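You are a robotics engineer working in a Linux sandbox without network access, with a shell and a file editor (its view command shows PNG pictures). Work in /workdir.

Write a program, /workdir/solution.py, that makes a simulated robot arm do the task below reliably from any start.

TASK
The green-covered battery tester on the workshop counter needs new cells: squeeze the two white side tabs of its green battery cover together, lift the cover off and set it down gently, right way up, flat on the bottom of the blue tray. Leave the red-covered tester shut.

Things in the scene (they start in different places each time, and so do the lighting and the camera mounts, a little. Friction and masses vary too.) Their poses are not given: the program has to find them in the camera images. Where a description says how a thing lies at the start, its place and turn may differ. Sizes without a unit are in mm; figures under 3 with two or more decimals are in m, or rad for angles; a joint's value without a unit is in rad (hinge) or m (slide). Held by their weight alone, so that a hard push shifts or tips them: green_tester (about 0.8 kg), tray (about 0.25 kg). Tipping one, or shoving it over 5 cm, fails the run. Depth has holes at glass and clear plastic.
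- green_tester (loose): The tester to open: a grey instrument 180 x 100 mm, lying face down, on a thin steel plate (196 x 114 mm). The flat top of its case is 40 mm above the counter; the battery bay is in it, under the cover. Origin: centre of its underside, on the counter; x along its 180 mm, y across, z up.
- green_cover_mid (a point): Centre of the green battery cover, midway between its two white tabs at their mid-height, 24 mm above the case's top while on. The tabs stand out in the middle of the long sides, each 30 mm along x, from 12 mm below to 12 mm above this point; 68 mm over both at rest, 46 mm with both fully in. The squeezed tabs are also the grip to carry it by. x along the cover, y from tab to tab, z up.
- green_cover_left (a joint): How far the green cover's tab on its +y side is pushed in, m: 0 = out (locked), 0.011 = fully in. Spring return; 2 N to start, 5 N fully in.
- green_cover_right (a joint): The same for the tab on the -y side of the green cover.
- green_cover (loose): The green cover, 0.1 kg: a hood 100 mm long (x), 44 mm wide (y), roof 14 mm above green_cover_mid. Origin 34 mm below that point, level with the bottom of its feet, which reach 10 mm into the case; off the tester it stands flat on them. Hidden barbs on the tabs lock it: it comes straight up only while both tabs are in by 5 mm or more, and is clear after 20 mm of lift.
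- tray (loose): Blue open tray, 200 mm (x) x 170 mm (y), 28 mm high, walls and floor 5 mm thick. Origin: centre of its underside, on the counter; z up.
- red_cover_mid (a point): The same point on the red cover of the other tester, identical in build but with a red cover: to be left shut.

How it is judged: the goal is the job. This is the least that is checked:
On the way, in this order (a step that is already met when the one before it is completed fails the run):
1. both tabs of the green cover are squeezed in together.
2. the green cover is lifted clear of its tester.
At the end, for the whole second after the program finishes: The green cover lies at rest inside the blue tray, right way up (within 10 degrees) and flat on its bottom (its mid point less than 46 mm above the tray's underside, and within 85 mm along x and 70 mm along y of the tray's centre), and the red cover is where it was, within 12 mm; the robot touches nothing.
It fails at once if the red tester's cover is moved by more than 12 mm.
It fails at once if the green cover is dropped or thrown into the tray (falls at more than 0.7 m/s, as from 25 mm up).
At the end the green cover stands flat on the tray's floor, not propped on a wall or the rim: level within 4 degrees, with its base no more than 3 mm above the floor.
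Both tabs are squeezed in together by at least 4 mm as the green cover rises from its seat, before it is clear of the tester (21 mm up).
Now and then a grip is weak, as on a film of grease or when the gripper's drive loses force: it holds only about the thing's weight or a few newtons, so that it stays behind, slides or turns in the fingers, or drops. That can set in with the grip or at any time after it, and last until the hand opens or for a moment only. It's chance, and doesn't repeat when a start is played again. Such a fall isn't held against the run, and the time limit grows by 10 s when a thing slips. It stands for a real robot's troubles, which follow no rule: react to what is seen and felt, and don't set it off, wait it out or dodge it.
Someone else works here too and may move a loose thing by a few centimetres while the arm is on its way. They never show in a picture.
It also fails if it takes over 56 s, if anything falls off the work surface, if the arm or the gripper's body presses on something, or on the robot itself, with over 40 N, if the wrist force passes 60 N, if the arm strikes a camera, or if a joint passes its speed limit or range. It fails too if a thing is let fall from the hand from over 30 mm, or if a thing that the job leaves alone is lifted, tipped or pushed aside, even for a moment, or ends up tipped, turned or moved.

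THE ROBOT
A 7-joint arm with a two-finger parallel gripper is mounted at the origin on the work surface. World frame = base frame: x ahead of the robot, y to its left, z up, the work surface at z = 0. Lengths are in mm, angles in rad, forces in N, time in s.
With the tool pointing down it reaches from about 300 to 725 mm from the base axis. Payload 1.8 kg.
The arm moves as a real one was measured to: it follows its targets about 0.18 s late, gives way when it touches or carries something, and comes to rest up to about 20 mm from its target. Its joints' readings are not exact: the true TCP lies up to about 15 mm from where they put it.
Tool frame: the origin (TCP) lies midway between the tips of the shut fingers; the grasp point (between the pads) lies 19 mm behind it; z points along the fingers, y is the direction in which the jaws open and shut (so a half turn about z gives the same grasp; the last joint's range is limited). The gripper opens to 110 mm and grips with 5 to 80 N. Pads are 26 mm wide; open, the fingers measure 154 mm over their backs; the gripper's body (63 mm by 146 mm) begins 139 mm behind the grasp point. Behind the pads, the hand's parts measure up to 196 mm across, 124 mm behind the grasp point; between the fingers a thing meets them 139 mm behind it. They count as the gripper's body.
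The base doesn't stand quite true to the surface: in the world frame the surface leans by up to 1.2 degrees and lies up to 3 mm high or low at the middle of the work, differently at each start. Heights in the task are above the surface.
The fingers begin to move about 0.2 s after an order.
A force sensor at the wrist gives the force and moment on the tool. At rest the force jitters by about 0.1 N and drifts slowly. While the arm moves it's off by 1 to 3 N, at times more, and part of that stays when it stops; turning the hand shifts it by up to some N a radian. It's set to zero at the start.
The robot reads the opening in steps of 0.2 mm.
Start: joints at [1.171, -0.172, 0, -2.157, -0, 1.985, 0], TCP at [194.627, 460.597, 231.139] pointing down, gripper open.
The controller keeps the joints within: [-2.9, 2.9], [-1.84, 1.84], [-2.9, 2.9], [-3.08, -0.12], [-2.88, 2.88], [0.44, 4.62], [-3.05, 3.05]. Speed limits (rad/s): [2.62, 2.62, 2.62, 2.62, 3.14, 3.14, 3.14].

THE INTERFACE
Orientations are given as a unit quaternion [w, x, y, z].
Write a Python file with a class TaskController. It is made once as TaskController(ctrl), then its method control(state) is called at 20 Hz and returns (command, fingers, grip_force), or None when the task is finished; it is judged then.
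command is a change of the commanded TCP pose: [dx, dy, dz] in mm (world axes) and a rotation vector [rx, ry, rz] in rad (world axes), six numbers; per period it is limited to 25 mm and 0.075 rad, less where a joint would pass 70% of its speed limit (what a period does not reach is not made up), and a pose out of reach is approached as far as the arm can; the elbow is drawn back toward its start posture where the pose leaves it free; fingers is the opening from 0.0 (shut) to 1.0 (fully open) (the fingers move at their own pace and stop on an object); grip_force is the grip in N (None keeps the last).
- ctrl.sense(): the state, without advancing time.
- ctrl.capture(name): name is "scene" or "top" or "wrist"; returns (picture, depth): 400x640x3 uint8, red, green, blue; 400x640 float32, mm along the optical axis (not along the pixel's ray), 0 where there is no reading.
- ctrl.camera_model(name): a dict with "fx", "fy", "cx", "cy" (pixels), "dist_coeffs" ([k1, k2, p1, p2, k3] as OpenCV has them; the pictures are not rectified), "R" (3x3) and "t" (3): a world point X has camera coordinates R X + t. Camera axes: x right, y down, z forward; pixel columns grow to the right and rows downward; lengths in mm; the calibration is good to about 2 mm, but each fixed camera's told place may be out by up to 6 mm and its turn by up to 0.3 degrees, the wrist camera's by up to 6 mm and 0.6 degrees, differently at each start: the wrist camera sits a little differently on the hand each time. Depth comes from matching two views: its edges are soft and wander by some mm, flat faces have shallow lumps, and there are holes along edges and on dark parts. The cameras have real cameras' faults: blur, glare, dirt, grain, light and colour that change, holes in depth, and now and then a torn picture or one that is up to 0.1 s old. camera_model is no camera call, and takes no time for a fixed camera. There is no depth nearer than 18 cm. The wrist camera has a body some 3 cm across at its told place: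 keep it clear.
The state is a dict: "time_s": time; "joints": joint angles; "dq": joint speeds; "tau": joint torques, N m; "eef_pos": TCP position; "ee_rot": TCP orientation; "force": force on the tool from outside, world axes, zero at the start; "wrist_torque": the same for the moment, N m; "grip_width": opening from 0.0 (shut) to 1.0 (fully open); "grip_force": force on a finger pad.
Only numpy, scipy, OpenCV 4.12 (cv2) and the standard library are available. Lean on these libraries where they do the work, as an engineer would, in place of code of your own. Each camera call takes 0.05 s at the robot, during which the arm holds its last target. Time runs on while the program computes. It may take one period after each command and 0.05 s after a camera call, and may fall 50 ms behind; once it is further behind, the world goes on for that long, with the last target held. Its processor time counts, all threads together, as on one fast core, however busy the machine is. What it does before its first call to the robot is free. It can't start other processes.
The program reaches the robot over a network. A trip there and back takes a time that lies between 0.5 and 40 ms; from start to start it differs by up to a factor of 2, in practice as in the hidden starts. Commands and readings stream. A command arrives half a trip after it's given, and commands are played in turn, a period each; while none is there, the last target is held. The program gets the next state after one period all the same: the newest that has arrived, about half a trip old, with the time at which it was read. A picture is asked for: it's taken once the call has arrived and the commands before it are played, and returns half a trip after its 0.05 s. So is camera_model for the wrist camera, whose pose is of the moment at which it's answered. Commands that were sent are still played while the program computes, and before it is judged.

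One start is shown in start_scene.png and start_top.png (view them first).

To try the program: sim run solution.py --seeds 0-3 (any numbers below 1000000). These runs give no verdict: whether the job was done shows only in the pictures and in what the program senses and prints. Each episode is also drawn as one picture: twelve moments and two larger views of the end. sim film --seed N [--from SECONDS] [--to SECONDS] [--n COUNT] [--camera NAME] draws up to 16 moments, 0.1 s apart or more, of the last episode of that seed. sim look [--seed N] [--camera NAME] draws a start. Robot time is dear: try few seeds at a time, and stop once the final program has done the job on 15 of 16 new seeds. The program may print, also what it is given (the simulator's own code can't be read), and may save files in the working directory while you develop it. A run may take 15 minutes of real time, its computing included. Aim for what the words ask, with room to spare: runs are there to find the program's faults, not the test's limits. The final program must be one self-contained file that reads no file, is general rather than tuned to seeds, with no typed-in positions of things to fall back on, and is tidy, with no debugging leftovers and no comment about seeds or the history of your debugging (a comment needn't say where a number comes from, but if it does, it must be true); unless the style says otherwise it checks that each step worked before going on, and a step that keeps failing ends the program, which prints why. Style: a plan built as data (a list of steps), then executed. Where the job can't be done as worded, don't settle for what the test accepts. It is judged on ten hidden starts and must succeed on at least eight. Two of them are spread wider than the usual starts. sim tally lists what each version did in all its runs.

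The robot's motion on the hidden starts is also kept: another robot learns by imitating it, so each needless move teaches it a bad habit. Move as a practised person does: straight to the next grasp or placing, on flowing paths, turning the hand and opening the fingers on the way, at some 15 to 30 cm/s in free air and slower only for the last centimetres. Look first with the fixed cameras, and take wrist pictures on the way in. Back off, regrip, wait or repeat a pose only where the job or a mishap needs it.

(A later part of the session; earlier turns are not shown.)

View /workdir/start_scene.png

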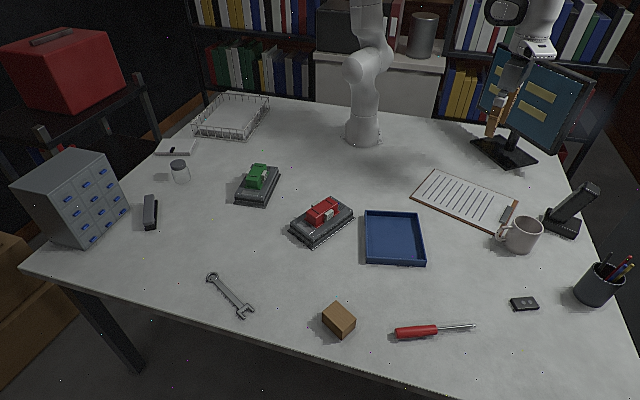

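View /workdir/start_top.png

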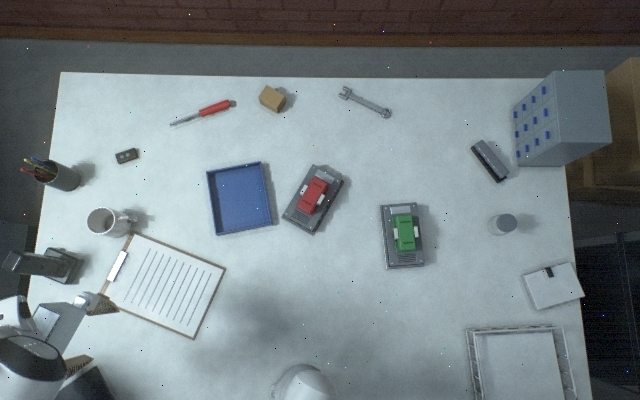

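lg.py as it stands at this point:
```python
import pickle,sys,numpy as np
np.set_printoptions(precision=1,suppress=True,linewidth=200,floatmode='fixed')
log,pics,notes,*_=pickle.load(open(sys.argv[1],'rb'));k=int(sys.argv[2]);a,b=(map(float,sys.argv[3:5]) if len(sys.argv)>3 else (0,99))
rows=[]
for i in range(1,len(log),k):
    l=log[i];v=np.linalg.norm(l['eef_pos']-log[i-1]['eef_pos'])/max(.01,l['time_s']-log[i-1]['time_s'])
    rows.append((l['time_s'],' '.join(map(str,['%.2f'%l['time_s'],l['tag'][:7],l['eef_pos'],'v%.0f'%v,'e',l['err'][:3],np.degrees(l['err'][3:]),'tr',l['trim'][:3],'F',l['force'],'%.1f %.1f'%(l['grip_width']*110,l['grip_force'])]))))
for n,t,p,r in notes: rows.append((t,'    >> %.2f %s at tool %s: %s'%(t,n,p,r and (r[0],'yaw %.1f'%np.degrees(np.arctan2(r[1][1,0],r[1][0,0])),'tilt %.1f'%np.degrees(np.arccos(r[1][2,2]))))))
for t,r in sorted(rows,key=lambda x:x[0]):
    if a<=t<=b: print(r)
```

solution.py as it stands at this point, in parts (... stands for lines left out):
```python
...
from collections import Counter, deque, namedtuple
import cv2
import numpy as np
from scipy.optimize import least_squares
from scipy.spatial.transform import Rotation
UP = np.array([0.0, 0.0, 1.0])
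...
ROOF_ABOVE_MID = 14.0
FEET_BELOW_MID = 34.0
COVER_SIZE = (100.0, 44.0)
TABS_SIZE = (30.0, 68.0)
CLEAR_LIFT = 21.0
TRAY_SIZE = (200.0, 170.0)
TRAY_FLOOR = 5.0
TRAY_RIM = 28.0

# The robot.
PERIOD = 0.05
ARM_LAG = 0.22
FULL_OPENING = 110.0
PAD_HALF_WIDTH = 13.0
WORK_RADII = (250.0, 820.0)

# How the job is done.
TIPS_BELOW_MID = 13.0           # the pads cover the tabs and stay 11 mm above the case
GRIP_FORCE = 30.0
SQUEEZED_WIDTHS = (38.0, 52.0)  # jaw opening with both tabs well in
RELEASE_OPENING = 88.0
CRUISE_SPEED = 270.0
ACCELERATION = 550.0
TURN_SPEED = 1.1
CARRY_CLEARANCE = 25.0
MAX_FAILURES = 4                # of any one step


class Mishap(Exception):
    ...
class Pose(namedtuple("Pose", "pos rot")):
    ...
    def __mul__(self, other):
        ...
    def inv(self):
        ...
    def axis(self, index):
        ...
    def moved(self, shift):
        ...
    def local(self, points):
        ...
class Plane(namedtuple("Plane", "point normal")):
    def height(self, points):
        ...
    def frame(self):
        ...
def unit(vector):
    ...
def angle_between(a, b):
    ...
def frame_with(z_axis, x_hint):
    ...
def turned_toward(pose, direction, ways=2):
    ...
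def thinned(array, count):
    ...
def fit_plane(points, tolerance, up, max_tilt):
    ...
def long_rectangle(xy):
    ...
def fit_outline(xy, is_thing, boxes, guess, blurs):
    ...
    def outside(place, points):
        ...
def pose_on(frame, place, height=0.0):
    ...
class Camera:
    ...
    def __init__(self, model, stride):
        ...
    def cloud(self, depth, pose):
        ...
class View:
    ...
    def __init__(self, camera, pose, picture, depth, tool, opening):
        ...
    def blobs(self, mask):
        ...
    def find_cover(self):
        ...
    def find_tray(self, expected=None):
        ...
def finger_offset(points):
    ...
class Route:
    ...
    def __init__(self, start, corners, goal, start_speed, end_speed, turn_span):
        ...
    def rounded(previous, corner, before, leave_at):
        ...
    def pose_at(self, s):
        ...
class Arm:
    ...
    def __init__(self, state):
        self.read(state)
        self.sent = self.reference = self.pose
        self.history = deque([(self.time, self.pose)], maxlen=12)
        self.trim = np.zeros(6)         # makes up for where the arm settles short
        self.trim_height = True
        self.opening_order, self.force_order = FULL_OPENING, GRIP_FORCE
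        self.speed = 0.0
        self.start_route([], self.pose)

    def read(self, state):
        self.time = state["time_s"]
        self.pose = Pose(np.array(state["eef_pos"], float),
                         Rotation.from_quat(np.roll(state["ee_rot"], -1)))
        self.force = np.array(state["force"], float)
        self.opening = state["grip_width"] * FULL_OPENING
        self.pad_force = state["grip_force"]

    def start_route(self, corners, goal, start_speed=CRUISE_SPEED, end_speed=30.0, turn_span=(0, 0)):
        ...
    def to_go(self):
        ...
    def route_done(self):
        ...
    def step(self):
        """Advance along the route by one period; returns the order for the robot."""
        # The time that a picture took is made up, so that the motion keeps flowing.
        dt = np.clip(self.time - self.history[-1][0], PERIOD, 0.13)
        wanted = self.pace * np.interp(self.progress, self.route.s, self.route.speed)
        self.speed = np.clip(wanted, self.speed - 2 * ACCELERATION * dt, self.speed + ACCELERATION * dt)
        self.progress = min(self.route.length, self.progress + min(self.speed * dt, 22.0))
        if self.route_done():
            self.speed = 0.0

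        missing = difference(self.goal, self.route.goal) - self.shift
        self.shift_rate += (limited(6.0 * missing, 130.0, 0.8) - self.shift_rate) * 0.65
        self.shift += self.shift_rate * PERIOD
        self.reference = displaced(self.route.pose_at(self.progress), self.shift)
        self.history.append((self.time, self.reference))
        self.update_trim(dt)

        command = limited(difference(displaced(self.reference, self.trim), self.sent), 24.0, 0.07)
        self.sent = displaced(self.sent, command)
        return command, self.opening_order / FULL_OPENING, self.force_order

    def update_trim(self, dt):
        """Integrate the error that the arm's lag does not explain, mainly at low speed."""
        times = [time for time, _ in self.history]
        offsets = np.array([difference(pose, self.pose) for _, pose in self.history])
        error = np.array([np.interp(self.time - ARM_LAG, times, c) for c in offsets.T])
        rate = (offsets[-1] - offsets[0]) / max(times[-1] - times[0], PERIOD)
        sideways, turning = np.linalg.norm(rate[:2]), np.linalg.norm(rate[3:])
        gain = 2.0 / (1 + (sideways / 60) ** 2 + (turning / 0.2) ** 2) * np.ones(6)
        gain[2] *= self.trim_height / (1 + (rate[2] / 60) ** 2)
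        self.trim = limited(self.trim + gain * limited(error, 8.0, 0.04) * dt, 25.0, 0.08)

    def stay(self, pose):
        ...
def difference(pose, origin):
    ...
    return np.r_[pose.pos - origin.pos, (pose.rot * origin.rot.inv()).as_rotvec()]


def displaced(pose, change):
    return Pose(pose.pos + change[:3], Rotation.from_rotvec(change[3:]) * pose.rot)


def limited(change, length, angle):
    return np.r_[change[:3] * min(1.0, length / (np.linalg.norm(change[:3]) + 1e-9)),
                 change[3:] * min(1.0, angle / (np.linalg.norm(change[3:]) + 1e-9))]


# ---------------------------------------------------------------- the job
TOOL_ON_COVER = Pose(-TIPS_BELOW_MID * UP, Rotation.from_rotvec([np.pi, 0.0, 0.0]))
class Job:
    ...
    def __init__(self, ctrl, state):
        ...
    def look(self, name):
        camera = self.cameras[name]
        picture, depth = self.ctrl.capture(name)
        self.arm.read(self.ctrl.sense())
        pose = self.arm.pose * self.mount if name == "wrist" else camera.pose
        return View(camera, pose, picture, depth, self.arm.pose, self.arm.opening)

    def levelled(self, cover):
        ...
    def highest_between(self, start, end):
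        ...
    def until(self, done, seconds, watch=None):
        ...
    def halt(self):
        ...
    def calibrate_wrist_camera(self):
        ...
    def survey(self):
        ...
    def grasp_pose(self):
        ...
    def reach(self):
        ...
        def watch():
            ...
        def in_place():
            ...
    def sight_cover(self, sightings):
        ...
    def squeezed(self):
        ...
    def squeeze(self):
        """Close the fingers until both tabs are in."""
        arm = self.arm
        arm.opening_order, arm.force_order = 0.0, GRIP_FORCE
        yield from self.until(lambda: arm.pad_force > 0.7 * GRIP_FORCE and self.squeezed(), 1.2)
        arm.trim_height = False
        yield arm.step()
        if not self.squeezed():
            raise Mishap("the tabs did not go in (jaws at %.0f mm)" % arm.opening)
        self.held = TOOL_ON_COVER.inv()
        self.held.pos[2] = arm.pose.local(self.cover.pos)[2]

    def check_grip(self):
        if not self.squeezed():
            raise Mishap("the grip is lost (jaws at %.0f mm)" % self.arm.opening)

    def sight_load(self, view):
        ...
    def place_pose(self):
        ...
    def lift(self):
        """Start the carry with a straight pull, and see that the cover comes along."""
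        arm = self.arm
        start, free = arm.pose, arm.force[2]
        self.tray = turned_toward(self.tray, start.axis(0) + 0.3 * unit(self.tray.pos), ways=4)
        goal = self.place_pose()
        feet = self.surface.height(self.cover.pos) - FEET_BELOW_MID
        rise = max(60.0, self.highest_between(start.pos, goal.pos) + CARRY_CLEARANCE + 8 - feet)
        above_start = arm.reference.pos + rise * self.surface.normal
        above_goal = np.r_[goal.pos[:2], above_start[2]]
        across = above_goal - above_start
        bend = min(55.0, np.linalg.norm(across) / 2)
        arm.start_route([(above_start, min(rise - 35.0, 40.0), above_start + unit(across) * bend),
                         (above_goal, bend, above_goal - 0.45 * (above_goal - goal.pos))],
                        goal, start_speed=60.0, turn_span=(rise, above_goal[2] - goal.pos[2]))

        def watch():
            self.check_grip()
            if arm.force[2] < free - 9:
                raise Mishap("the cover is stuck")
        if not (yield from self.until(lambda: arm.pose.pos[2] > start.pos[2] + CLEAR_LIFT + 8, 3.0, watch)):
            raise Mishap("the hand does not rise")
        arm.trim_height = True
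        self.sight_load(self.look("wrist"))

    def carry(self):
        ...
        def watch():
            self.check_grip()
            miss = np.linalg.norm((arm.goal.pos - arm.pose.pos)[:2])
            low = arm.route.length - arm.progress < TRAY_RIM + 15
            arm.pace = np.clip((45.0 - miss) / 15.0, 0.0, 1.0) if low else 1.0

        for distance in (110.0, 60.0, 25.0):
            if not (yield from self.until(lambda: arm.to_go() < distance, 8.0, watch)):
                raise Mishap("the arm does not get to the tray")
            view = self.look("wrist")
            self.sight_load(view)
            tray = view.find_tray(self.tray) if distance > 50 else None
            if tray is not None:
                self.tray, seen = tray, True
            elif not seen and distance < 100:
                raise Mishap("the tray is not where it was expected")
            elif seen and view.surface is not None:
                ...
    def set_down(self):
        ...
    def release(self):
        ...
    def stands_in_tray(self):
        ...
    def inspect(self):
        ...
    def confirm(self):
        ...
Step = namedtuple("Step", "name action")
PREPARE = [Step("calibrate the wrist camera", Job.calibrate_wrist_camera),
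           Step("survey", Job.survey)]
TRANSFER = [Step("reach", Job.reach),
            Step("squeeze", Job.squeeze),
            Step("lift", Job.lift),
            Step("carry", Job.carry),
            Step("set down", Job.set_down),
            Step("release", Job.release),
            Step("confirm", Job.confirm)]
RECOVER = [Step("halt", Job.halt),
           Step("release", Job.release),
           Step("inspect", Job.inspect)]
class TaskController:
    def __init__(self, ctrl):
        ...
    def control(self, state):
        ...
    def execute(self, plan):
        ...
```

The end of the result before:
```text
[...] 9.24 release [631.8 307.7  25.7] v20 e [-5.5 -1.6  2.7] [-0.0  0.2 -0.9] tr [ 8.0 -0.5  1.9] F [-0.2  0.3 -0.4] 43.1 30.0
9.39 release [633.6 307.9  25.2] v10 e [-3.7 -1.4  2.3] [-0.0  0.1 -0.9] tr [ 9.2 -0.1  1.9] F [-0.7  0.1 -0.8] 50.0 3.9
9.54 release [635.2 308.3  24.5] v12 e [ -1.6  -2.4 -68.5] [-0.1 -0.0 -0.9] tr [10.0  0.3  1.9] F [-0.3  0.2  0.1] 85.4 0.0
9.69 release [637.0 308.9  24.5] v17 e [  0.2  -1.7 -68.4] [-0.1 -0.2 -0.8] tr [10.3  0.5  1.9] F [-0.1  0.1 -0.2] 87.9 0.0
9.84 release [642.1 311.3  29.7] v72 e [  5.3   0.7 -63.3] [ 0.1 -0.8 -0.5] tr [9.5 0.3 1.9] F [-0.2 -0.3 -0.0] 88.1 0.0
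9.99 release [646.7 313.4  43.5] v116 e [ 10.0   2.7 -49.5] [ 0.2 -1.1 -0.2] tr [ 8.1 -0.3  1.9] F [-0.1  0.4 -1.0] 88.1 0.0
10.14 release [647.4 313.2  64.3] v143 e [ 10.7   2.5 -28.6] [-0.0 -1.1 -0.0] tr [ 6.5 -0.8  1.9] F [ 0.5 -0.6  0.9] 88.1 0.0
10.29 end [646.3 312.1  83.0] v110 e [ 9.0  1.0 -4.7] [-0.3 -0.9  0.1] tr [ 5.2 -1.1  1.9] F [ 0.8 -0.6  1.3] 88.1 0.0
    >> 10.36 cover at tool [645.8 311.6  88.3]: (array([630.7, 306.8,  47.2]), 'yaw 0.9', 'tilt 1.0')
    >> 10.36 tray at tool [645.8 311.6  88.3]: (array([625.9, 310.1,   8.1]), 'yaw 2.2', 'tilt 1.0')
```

```bash
cd /workdir; python3 - <<'E'
s=open('solution.py').read()
def rep(a,b,n=1):
    global s
    assert s.count(a)>=1,a
    s=s.replace(a,b)
rep("ARM_LAG = 0.22\n","ARM_LAG = 0.22\nPICTURE_AGE = 0.05              # when a camera call returns\n")
rep('''        self.read(state)
        self.sent =''','''        self.readings = deque(maxlen=6)
        self.read(state)
        self.sent =''')
rep('''        self.pad_force = state["grip_force"]
''','''        self.pad_force = state["grip_force"]
        self.readings.append((self.time, self.pose))
''')
rep('''        times = [time for time, _ in self.history]
        offsets = np.array([difference(pose, self.pose) for _, pose in self.history])
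        error = np.array([np.interp(self.time - ARM_LAG, times, c) for c in offsets.T])
        rate = (offsets[-1] - offsets[0]) / max(times[-1] - times[0], PERIOD)
''','''        error = difference(pose_when(self.history, self.time - ARM_LAG), self.pose)
        then, earlier = self.history[0]
        rate = difference(self.reference, earlier) / max(self.time - then, PERIOD)
''')
rep("gain[2] *= self.trim_height / (1 + (rate[2] / 60) ** 2)","gain[2] /= 1 + (rate[2] / 60) ** 2")
rep("        self.update_trim(dt)\n","        if self.in_free_air:\n            self.update_trim(dt)\n")
rep("self.trim_height = True\n        self.opening_order","self.in_free_air = True\n        self.opening_order")
rep('''def limited(''','''def pose_when(track, time):
    """Interpolate a track of (time, pose) pairs."""
    for (start, earlier), (end, later) in zip(track, list(track)[1:]):
        if time < end:
            share = np.clip((time - start) / max(end - start, 1e-6), 0.0, 1.0)
            return displaced(earlier, share * difference(later, earlier))
    return track[-1][1]


def limited(''')
rep('''        pose = self.arm.pose * self.mount if name == "wrist" else camera.pose
        return View(camera, pose, picture, depth, self.arm.pose, self.arm.opening)''','''        tool = pose_when(self.arm.readings, self.arm.time - PICTURE_AGE)
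        pose = tool * self.mount if name == "wrist" else camera.pose
        return View(camera, pose, picture, depth, tool, self.arm.opening)''')
rep('''GRIP_FORCE
        yield from self.until(lambda: arm.pad_force > 0.7 * GRIP_FORCE and self.squeezed(), 1.2)
        arm.trim_height = False
''','''GRIP_FORCE
        arm.in_free_air = False
        yield from self.until(lambda: arm.pad_force > 0.7 * GRIP_FORCE and self.squeezed(), 1.2)
''')
rep("trim_height","in_free_air")
rep('''            if tray is not None:
                self.tray, seen = tray, True
''','''            if tray is not None:
                if seen and np.linalg.norm(tray.pos - self.tray.pos) < 10:
                    tray = Pose(np.r_[self.tray.pos[:2], tray.pos[2]], tray.rot)
                self.tray, seen = tray, True
''')
rep("goal, start_speed=60.0,","goal, start_speed=60.0, end_speed=20.0,")
rep('''        if not self.squeezed():
            raise Mishap("the grip is lost''','''        if self.arm.opening < SQUEEZED_WIDTHS[0]:
            raise Mishap("the grip is lost''')
open('solution.py','w').write(s)
E
cat solution.py tail.py > dev.py; sim run dev.py --seeds 4-15 | grep -v drawn
```

```text
seed 4: ran (9.0 s, 0.15 s of it while the program computed)
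  peaks (forces smoothed over 0.04 s; joint_speed as a share of its limit): {'wrist_N': 4.25, 'joint_speed': 0.36}
  printed:
    data/r_56895.pkl
    7.7 s: the cover stands in the tray.
seed 5: ran (9.62 s, 0.11 s of it while the program computed)
  peaks (forces smoothed over 0.04 s; joint_speed as a share of its limit): {'wrist_N': 4.4, 'joint_speed': 0.21}
  printed:
    data/r_67768.pkl
    8.3 s: the cover stands in the tray.
seed 6: ran (10.32 s, 0.17 s of it while the program computed)
  peaks (forces smoothed over 0.04 s; joint_speed as a share of its limit): {'wrist_N': 4.2, 'joint_speed': 0.27}
  printed:
    data/r_60605.pkl
    9.0 s: the cover stands in the tray.
seed 7: ran (9.42 s, 0.07 s of it while the program computed)
  peaks (forces smoothed over 0.04 s; joint_speed as a share of its limit): {'wrist_N': 4.13, 'joint_speed': 0.19}
  printed:
    data/r_99854.pkl
    8.1 s: the cover stands in the tray.
seed 8: ran (10.8 s, 0.1 s of it while the program computed)
  peaks (forces smoothed over 0.04 s; joint_speed as a share of its limit): {'wrist_N': 3.37, 'joint_speed': 0.29}; upsets: ['tray was moved 16 mm at 6.5 s']
  printed:
    data/r_69446.pkl
    9.5 s: the cover stands in the tray.
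seed 9: ran (10.29 s, 0.07 s of it while the program computed)
  peaks (forces smoothed over 0.04 s; joint_speed as a share of its limit): {'wrist_N': 4.19, 'joint_speed': 0.34}; upsets: ['tray was moved 22 mm at 6.1 s']
  printed:
    data/r_107095.pkl
    9.0 s: the cover stands in the tray.
seed 10: ran (9.39 s, 0.07 s of it while the program computed)
  peaks (forces smoothed over 0.04 s; joint_speed as a share of its limit): {'wrist_N': 3.16, 'joint_speed': 0.33}
  printed:
    data/r_83450.pkl
    8.1 s: the cover stands in the tray.
seed 11: ran (10.07 s, 0.17 s of it while the program computed)
  peaks (forces smoothed over 0.04 s; joint_speed as a share of its limit): {'wrist_N': 3.98, 'joint_speed': 0.3}
  printed:
    data/r_45277.pkl
    8.7 s: the cover stands in the tray.
seed 12: ran (9.5 s, 0.1 s of it while the program computed)
  peaks (forces smoothed over 0.04 s; joint_speed as a share of its limit): {'wrist_N': 4.12, 'joint_speed': 0.36}
  printed:
    data/r_52863.pkl
    8.2 s: the cover stands in the tray.
seed 13: ran (9.59 s, 0.12 s of it while the program computed)
  peaks (forces smoothed over 0.04 s; joint_speed as a share of its limit): {'wrist_N': 4.41, 'joint_speed': 0.22}; upsets: ['tray was moved 32 mm at 1.7 s']
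  printed:
    data/r_38789.pkl
    8.3 s: the cover stands in the tray.
seed 14: ran (11.4 s, 0.07 s of it while the program computed)
  peaks (forces smoothed over 0.04 s; joint_speed as a share of its limit): {'wrist_N': 5.46, 'joint_speed': 0.33}
  printed:
    data/r_42690.pkl
    10.1 s: the cover stands in the tray.
seed 15: ran (10.74 s, 0.1 s of it while the program computed)
  peaks (forces smoothed over 0.04 s; joint_speed as a share of its limit): {'wrist_N': 4.83, 'joint_speed': 0.29}
  printed:
    data/r_48095.pkl
    9.4 s: the cover stands in the tray.
12 run
```

```bash
cd /workdir; cat > sm.py <<'E'
import pickle,sys,glob,os,numpy as np
np.set_printoptions(precision=1,suppress=True,linewidth=220,floatmode='fixed')
for f in sorted(glob.glob('data/r_*.pkl'),key=os.path.getmtime)[-int(sys.argv[1]):]:
    log,pics,notes,*_=pickle.load(open(f,'rb'))
    T=np.array([l['time_s'] for l in log]);P=np.array([l['eef_pos'] for l in log]);V=np.gradient(P,T,axis=0);tag=[l['tag'] for l in log]
    try:
        i=tag.index('lift');j=tag.index('release');k=tag.index('set down')
        C=[n for n in notes if n[0]=='cover'];Tr=[n for n in notes if n[0]=='tray']
        pre=[n for n in C if n[1]<T[i]][1:]
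        c=C[-1][3];t=Tr[-1][3]
        Fz=np.array([l['force'][2] for l in log])
        h=[n for n in C if n[1]>T[i]][-2]
        print(f[7:],'gerr',log[i-1]['err'][:3],'z',np.array([n[3][0][2] if n[3] else np.nan for n in pre]),'held',h[3][0]-h[2],'| rel gap %.1f vz'%(P[j,2]-log[k]['goal'][2]),V[j-4:j+3:2,2],'F',Fz[j-2:j+7:2],'final',t[1].T@(c[0]-t[0]),'tilt %.1f'%np.degrees(np.arccos(c[1][:,2]@t[1][:,2])),'miss',sum(n[3] is None for n in notes))
    except Exception as e: print(f,e)
E
python3 sm.py 12; ls pics | tail -20
```

```bash
cd /workdir; python3 lg.py data/r_69446.pkl 1 5.8 9.6; cp $(ls -t pics/film_*_14.png | head -1) a.png
```

View /workdir/a.png

```text
56895.pkl gerr [ 0.3  1.1 -0.9] z [66.4 66.5 66.3 66.2] held [-0.2  1.4 13.6] | rel gap 0.3 vz [-35.5 -28.6  -4.9  -0.5] F [-1.3  4.3  1.9  2.9  0.3] final [ 1.8 -1.6 39.0] tilt 0.1 miss 1
67768.pkl gerr [ 0.5  0.2 -0.4] z [65.6 65.6 65.6 65.5] held [-0.1  2.1 13.3] | rel gap 0.2 vz [-37.7 -34.5 -20.7   0.2] F [-1.5  2.0  1.0  1.8  1.5] final [ 3.4  0.6 39.1] tilt 0.2 miss 0
99854.pkl gerr [ 0.6  0.5 -0.3] z [74.3 72.8 74.4 73.9] held [-1.0  1.2 13.7] | rel gap -0.1 vz [-31.4 -27.4  -2.5  -1.4] F [-0.8  3.1  0.4  1.5  0.3] final [-0.4  1.3 39.1] tilt 0.0 miss 0
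60605.pkl gerr [ 0.9  1.0 -0.6] z [74.5 73.0 74.6 69.8] held [-1.6  1.2 15.1] | rel gap -0.2 vz [-30.7 -26.0 -10.3  -1.2] F [-0.8  4.8  1.8  3.9  0.7] final [-0.7 -0.1 39.1] tilt 0.1 miss 0
83450.pkl gerr [ 0.5 -0.6  0.5] z [67.2 67.3 66.4 67.2] held [-0.7  1.0 12.4] | rel gap 0.1 vz [-34.1 -28.5 -10.1  -0.3] F [-1.3  4.1  0.6  2.1  1.3] final [ 7.2  5.8 39.1] tilt 0.3 miss 0
107095.pkl gerr [ 0.8  0.6 -0.5] z [69.1 69.1 68.3 69.0] held [-0.4  1.7 13.4] | rel gap -0.1 vz [-34.8 -29.2 -10.3  -0.4] F [-0.9  9.5 -0.2  0.8  1.0] final [ 3.9  1.4 39.1] tilt 0.0 miss 0
69446.pkl gerr [ 1.5  2.6 -1.1] z [70.8 70.7 70.6 70.4] held [-1.5  2.0 13.9] | rel gap -0.6 vz [-23.5  -0.1  -0.9   0.3] F [0.5 2.5 3.0 2.3 1.0] final [ 1.1  1.5 38.9] tilt 0.0 miss 0
45277.pkl gerr [ 1.8 -2.1  0.5] z [61.2 59.7 61.1 60.5] held [-3.3  2.5 12.9] | rel gap -0.1 vz [-34.3 -30.0  -7.7  -1.9] F [-1.6  7.3  1.7  3.4  0.6] final [ 3.9 -0.6 39.0] tilt 0.1 miss 0
38789.pkl gerr [ 0.5  1.2 -0.9] z [71.2 69.9 71.2 71.0] held [-0.7  1.2 13.8] | rel gap 0.2 vz [-38.8 -32.0  -3.1   0.2] F [-1.5  2.5  1.0  0.9  0.7] final [-2.2 -2.8 39.0] tilt 0.1 miss 0
52863.pkl gerr [ 1.1  0.5 -0.7] z [75.1 73.6 75.0 74.3] held [-2.0  2.2 11.8] | rel gap -0.4 vz [-34.6 -30.3  -3.5  -2.3] F [-1.1  4.2  0.6  1.7  0.7] final [ 2.3  1.9 39.0] tilt 0.1 miss 0
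42690.pkl gerr [ 0.6 -0.5 -0.3] z [69.5 69.5 68.8 69.6] held [-0.5  1.3 12.8] | rel gap -0.1 vz [-35.1 -31.0  -2.7  -0.4] F [-1.2  1.1  2.6  4.0  1.3] final [ 6.1  1.6 39.0] tilt 0.2 miss 0
48095.pkl gerr [ 1.9  0.9 -2.6] z [74.6 75.2 68.9 76.4] held [-1.9  0.6 14.4] | rel gap -0.1 vz [-36.0 -31.9  -3.2  -1.3] F [-1.0  4.2  1.9  2.8  1.5] final [-0.6  1.1 38.9] tilt 0.1 miss 0
film_12_0.png
film_12_1.png
film_12_2.png
film_12_3.png
film_24_10.png
film_24_11.png
film_24_12.png
film_24_13.png
film_24_14.png
film_24_15.png
film_24_4.png
film_24_5.png
film_24_6.png
film_24_7.png
film_24_8.png
film_24_9.png
film_8_0.png
film_8_1.png
```

```text
5.83 carry [563.4   1.7 137.1] v276 e [ 11.9 300.7 111.3] [-0.1  0.4  6.8] tr [1.3 1.5 1.2] F [ 0.5  1.5 -0.9] 43.1 30.0
5.88 carry [562.7 -12.0 137.2] v276 e [ 11.2 286.9 111.3] [-0.1  0.4  6.2] tr [1.3 1.5 1.2] F [-0.6  0.9 -1.4] 43.1 30.0
5.93 carry [562.1 -25.9 137.3] v277 e [ 10.6 273.0 111.4] [-0.1  0.4  5.6] tr [1.3 1.5 1.2] F [ 0.4  0.1 -0.6] 43.1 30.0
5.98 carry [561.4 -39.7 137.4] v276 e [  9.9 259.2 111.5] [-0.1  0.4  5.0] tr [1.3 1.5 1.2] F [ 1.2 -0.6 -1.7] 43.1 30.0
6.03 carry [560.3 -53.4 137.5] v276 e [  8.8 245.5 111.6] [-0.1  0.4  4.4] tr [1.3 1.5 1.3] F [ 0.5 -0.4 -1.0] 43.1 30.0
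6.08 carry [558.9 -67.1 137.6] v276 e [  7.3 231.8 111.7] [-0.2  0.4  3.8] tr [1.3 1.5 1.3] F [-0.4 -0.5 -0.9] 43.1 30.0
6.13 carry [557.1 -80.8 137.7] v275 e [  5.6 218.1 111.8] [-0.2  0.4  3.3] tr [1.3 1.5 1.3] F [ 0.0  0.1 -0.9] 43.1 30.0
6.18 carry [555.0 -94.3 137.8] v273 e [  3.5 204.6 111.9] [-0.2  0.4  2.8] tr [1.3 1.5 1.3] F [ 0.0  1.3 -0.5] 43.1 30.0
6.23 carry [ 552.6 -107.7  138.0] v273 e [  1.1 191.2 112.1] [-0.2  0.4  2.3] tr [1.3 1.4 1.3] F [-0.7  1.2 -0.5] 43.1 30.0
6.28 carry [ 550.3 -121.0  138.3] v271 e [ -1.2 177.9 112.5] [-0.3  0.4  1.9] tr [1.3 1.4 1.3] F [-0.6  0.4 -1.6] 43.1 30.0
6.33 carry [ 548.4 -134.4  139.0] v271 e [ -3.1 164.5 113.1] [-0.3  0.3  1.5] tr [1.4 1.4 1.4] F [ 0.6  2.0 -0.8] 43.1 30.0
6.38 carry [ 547.1 -147.8  139.7] v269 e [ -4.5 151.1 113.8] [-0.4  0.2  1.1] tr [1.4 1.4 1.4] F [-0.3  1.1 -0.9] 43.1 30.0
6.43 carry [ 546.3 -161.0  140.4] v265 e [ -5.2 137.9 114.6] [-0.4  0.0  0.7] tr [1.4 1.4 1.4] F [-0.7  0.2 -0.6] 43.1 30.0
6.48 carry [ 545.9 -174.2  141.0] v264 e [ -5.6 124.7 115.1] [-0.4 -0.1  0.3] tr [1.5 1.4 1.4] F [-0.3 -0.1 -0.2] 43.1 30.0
6.53 carry [ 546.0 -187.5  141.4] v265 e [ -5.5 111.4 115.5] [-0.4 -0.3 -0.0] tr [1.5 1.4 1.4] F [-0.7 -0.2 -1.2] 43.1 30.0
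6.58 carry [ 546.2 -200.8  141.5] v267 e [ -5.3  98.1 115.7] [-0.5 -0.5 -0.3] tr [1.5 1.4 1.4] F [ 0.5  1.1 -1.1] 43.1 30.0
6.63 carry [ 546.4 -214.2  141.5] v268 e [ -5.1  84.7 115.6] [-0.5 -0.6 -0.6] tr [1.6 1.3 1.4] F [-0.4  1.7 -0.5] 43.1 30.0
6.68 carry [ 546.4 -227.5  141.2] v266 e [ -5.1  71.4 115.3] [-0.5 -0.7 -0.8] tr [1.6 1.3 1.4] F [-0.1  0.9 -2.4] 43.1 30.0
6.73 carry [ 546.2 -240.6  140.6] v263 e [ -5.3  58.3 114.8] [-0.6 -0.7 -0.9] tr [1.6 1.3 1.4] F [ 0.3  0.3 -0.6] 43.1 30.0
6.78 carry [ 545.9 -253.3  139.5] v255 e [ -5.6  45.6 113.6] [-0.6 -0.7 -1.1] tr [1.7 1.3 1.4] F [-0.8  0.7  0.8] 43.1 30.0
6.83 carry [ 545.6 -265.1  137.4] v241 e [ -5.9  33.8 111.5] [-0.6 -0.7 -1.2] tr [1.7 1.2 1.4] F [-0.5 -1.1 -0.0] 43.1 30.0
6.88 carry [ 544.6 -275.4  134.0] v218 e [ -6.9  23.5 108.1] [-0.6 -0.6 -1.3] tr [1.8 1.2 1.4] F [-0.9 -1.3  0.3] 43.1 30.0
6.93 carry [ 542.9 -283.7  129.3] v194 e [-24.9   8.1  89.9] [ 1.4 -0.1 -1.4] tr [2.0 1.2 1.4] F [-0.1 -0.2  1.0] 43.1 30.0
    >> 6.99 cover at tool [ 542.6 -284.8  128.2]: (array([ 540.5, -283.1,  142.1]), 'yaw 167.4', 'tilt 1.6')
    >> 6.99 tray at tool [ 542.6 -284.8  128.2]: (array([ 563.2, -299.2,    7.0]), 'yaw -11.2', 'tilt 1.9')
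7.04 carry [ 539.8 -294.9  114.8] v171 e [-25.9   4.0  82.6] [ 1.5  0.2 -1.4] tr [2.2 1.1 1.4] F [-0.1 -0.0 -0.7] 43.1 30.0
7.09 carry [ 539.3 -297.3  107.3] v157 e [-26.4   1.6  75.1] [ 1.5  0.5 -1.4] tr [2.4 1.1 1.3] F [-0.9 -0.1 -1.0] 43.1 30.0
7.14 carry [ 540.1 -298.4   99.7] v155 e [-25.6   0.4  67.5] [ 1.4  0.6 -1.4] tr [2.6 1.1 1.3] F [-0.5  0.1 -0.2] 43.1 30.0
7.19 carry [ 542.1 -298.6   91.9] v160 e [-23.6   0.2  59.8] [ 1.2  0.6 -1.2] tr [3.0 1.1 1.3] F [-0.9 -0.0 -1.1] 43.1 30.0
7.24 carry [ 544.9 -297.7   84.4] v162 e [-17.4   2.7  45.4] [ 0.9  0.7 -1.0] tr [4.0 0.9 1.3] F [-0.6 -0.3 -1.8] 43.1 30.0
    >> 7.29 cover at tool [ 544.9 -297.7   84.4]: (array([ 543.3, -296.0,   98.2]), 'yaw 167.8', 'tilt 1.9')
    >> 7.29 tray at tool [ 544.9 -297.7   84.4]: (array([ 564.6, -297.6,    6.9]), 'yaw -10.7', 'tilt 1.9')
7.34 carry [ 551.2 -294.3   71.3] v149 e [-14.3   4.5  39.2] [ 0.7  0.7 -0.6] tr [4.5 0.6 1.3] F [ 0.5  0.9 -2.9] 43.1 30.0
7.39 carry [ 553.7 -292.6   66.2] v119 e [-11.8   6.2  34.2] [ 0.7  0.7 -0.3] tr [5.1 0.3 1.4] F [-0.6  0.8 -2.5] 43.1 30.0
7.44 carry [ 556.0 -291.4   61.9] v100 e [-9.4  7.4 29.9] [ 0.6  0.7 -0.1] tr [ 5.5 -0.2  1.4] F [-0.5  1.0 -1.6] 43.1 30.0
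7.49 carry [ 558.0 -290.8   58.1] v87 e [-7.4  8.0 26.1] [0.5 0.6 0.1] tr [ 5.9 -0.7  1.4] F [-0.0  1.5  0.1] 43.1 30.0
7.54 carry [ 559.6 -290.7   54.7] v75 e [-4.5  7.7 18.6] [0.4 0.4 0.2] tr [ 6.6 -1.9  1.6] F [ 0.7  1.1 -0.5] 43.1 30.0
    >> 7.60 cover at tool [ 559.8 -290.7   54.2]: (array([ 558.2, -288.7,   68.0]), 'yaw 169.4', 'tilt 2.4')
7.65 set dow [ 561.4 -291.6   48.4] v61 e [-3.9  7.2 16.0] [0.4 0.3 0.2] tr [ 6.6 -1.9  1.6] F [-0.1  1.3 -1.4] 43.1 30.0
7.70 set dow [ 561.6 -292.4   46.3] v47 e [-3.7  6.4 13.8] [0.4 0.3 0.1] tr [ 6.6 -1.9  1.6] F [-0.3  0.9 -1.2] 43.1 30.0
7.75 set dow [ 561.8 -293.2   44.3] v42 e [-3.5  5.5 11.9] [0.4 0.2 0.1] tr [ 6.6 -1.9  1.6] F [ 0.3  0.9 -0.7] 43.1 30.0
7.80 set dow [ 562.1 -294.0   42.5] v40 e [-3.2  4.7 10.0] [ 0.4  0.2 -0.0] tr [ 6.6 -1.9  1.6] F [ 0.1  0.8 -0.3] 43.1 30.0
7.85 set dow [ 562.3 -294.5   40.7] v38 e [-3.0  4.2  8.2] [ 0.4  0.1 -0.1] tr [ 6.6 -1.9  1.6] F [-0.3  0.8 -0.9] 43.1 30.0
7.90 set dow [ 562.5 -294.8   38.9] v36 e [-2.8  3.9  6.5] [ 0.5  0.1 -0.1] tr [ 6.6 -1.9  1.6] F [-0.1  0.5 -1.3] 43.1 30.0
7.95 set dow [ 562.8 -294.8   37.3] v34 e [-2.6  3.9  4.8] [ 0.5  0.0 -0.1] tr [ 6.6 -1.9  1.6] F [-0.4  0.4 -1.0] 43.1 30.0
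8.00 set dow [ 563.0 -294.7   35.7] v31 e [-2.3  4.1  4.5] [ 0.6  0.0 -0.1] tr [ 6.6 -1.9  1.6] F [-0.2  0.7 -0.7] 43.1 30.0
8.05 set dow [ 563.3 -294.4   34.3] v29 e [-2.0  4.3  4.4] [ 0.6 -0.0 -0.1] tr [ 6.6 -1.9  1.6] F [-0.1  0.8 -1.0] 43.1 30.0
8.10 set dow [ 563.6 -294.1   33.1] v27 e [-1.8  4.7  4.3] [ 0.7 -0.1 -0.1] tr [ 6.6 -1.9  1.6] F [-0.5  0.9 -0.7] 43.1 30.0
8.15 set dow [ 563.8 -293.7   32.0] v24 e [-1.5  5.0  4.5] [ 0.8 -0.1 -0.1] tr [ 6.6 -1.9  1.6] F [-0.4  0.5  0.7] 43.1 30.0
8.20 set dow [ 564.3 -293.7   32.0] v9 e [-1.0  5.0  5.8] [ 0.8 -0.1 -0.1] tr [ 6.6 -1.9  1.6] F [-0.0  0.0  0.5] 43.1 30.0
8.25 set dow [ 564.7 -293.7   32.0] v9 e [-0.6  5.1  7.0] [ 0.8 -0.2 -0.1] tr [ 6.6 -1.9  1.6] F [-0.3  0.5  0.1] 43.1 30.0
8.30 release [ 564.9 -293.7   31.9] v4 e [-0.5  5.1  2.0] [ 0.9 -0.2 -0.0] tr [ 6.6 -1.9  1.6] F [-0.5  1.1  2.5] 43.1 30.0
8.35 release [ 565.1 -293.8   31.9] v4 e [-0.3  5.0  2.0] [ 0.9 -0.3  0.0] tr [ 6.6 -1.9  1.6] F [-0.7  1.1  2.5] 43.1 30.0
8.40 release [ 565.2 -293.9   31.8] v4 e [-0.1  4.9  2.0] [ 0.9 -0.3  0.1] tr [ 6.6 -1.9  1.6] F [-0.6  1.0  3.0] 43.1 30.0
8.45 release [ 565.4 -294.0   31.9] v4 e [0.1 4.8 2.0] [ 0.9 -0.3  0.1] tr [ 6.6 -1.9  1.6] F [-0.7  1.1  1.9] 43.1 30.0
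8.50 release [ 565.5 -294.0   31.9] v2 e [0.2 4.7 2.0] [ 0.9 -0.3  0.2] tr [ 6.6 -1.9  1.6] F [-0.8  1.1  2.3] 43.1 30.0
8.55 release [ 565.6 -294.0   31.8] v3 e [0.3 4.7 1.9] [ 0.9 -0.3  0.3] tr [ 6.6 -1.9  1.6] F [-0.2  0.8  0.9] 52.3 3.6
8.60 release [ 565.7 -294.0   31.7] v3 e [0.4 4.7 1.8] [ 0.9 -0.3  0.3] tr [ 6.6 -1.9  1.6] F [-0.3  0.5  1.0] 68.9 0.1
8.65 release [ 565.8 -294.0   31.5] v4 e [  0.4   3.6 -68.4] [ 0.9 -0.3  0.4] tr [ 6.6 -1.9  1.6] F [-0.1  0.8  0.1] 81.4 0.0
8.70 release [ 565.8 -293.9   31.3] v4 e [  0.4   3.7 -68.5] [ 1.0 -0.3  0.4] tr [ 6.6 -1.9  1.6] F [-0.1  0.7  0.1] 85.6 0.0
8.75 release [ 565.8 -293.7   31.2] v4 e [  0.4   3.8 -68.7] [ 1.0 -0.3  0.5] tr [ 6.6 -1.9  1.6] F [-0.1  0.9  0.0] 87.1 0.0
8.80 release [ 565.8 -293.7   31.1] v2 e [  0.3   3.8 -68.8] [ 1.0 -0.3  0.5] tr [ 6.6 -1.9  1.6] F [-0.1  0.8 -0.0] 87.6 0.0
8.85 release [ 565.9 -293.9   31.1] v3 e [  0.4   3.7 -68.7] [ 1.0 -0.3  0.5] tr [ 6.6 -1.9  1.6] F [-0.2  0.8 -0.4] 87.9 0.0
8.90 release [ 566.4 -294.3   31.6] v17 e [  1.0   3.3 -68.3] [ 0.9 -0.4  0.6] tr [ 6.6 -1.9  1.6] F [-0.1  1.3 -0.6] 87.9 0.0
8.95 release [ 567.6 -295.1   32.8] v38 e [  2.2   2.5 -67.1] [ 0.8 -0.5  0.6] tr [ 6.6 -1.9  1.6] F [ 0.4  0.6 -1.0] 88.1 0.0
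9.00 release [ 569.5 -296.2   35.0] v62 e [  4.1   1.4 -64.9] [ 0.6 -0.7  0.6] tr [ 6.6 -1.9  1.6] F [-0.0  0.4 -0.8] 88.1 0.0
9.05 release [ 571.3 -297.1   38.5] v82 e [  5.9   0.5 -61.3] [ 0.5 -0.9  0.6] tr [ 6.6 -1.9  1.6] F [ 0.2  0.9 -0.7] 88.1 0.0
9.10 release [ 572.7 -297.6   43.5] v103 e [  7.3  -0.0 -56.3] [ 0.4 -1.0  0.6] tr [ 6.6 -1.9  1.6] F [-0.2 -0.0 -0.5] 88.1 0.0
9.15 release [ 573.7 -297.8   49.7] v126 e [  8.3  -0.2 -50.1] [ 0.4 -1.0  0.7] tr [ 6.6 -1.9  1.6] F [ 0.1  0.3 -0.3] 88.1 0.0
9.20 release [ 574.5 -297.8   56.8] v143 e [  9.0  -0.2 -43.0] [ 0.4 -1.1  0.7] tr [ 6.6 -1.9  1.6] F [-0.2  0.7 -0.8] 88.1 0.0
9.25 release [ 575.0 -297.7   64.3] v150 e [  9.6  -0.1 -35.5] [ 0.4 -1.1  0.7] tr [ 6.6 -1.9  1.6] F [-0.8  1.9 -0.1] 88.1 0.0
9.30 release [ 575.4 -297.6   71.8] v149 e [ 10.0   0.0 -28.1] [ 0.4 -1.2  0.7] tr [ 6.6 -1.9  1.6] F [0.3 1.0 0.9] 88.1 0.0
9.35 release [ 575.5 -297.4   78.8] v140 e [ 10.1   0.2 -21.0] [ 0.4 -1.3  0.7] tr [ 6.6 -1.9  1.6] F [0.2 1.2 0.6] 88.1 0.0
9.40 release [ 575.5 -297.2   85.1] v126 e [ 10.1   0.3 -14.7] [ 0.4 -1.3  0.7] tr [ 6.6 -1.9  1.6] F [0.9 0.6 0.7] 88.1 0.0
9.45 end [ 575.5 -297.1   90.4] v107 e [10.0  0.6 -5.4] [ 0.4 -1.5  0.7] tr [ 6.6 -1.9  1.6] F [-0.6  0.6  0.2] 88.1 0.0
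    >> 9.50 cover at tool [ 575.5 -297.1   90.4]: (array([ 564.0, -294.9,   45.8]), 'yaw 169.5', 'tilt 2.0')
    >> 9.50 tray at tool [ 575.5 -297.1   90.4]: (array([ 562.4, -297.4,    7.0]), 'yaw -11.0', 'tilt 2.0')
```

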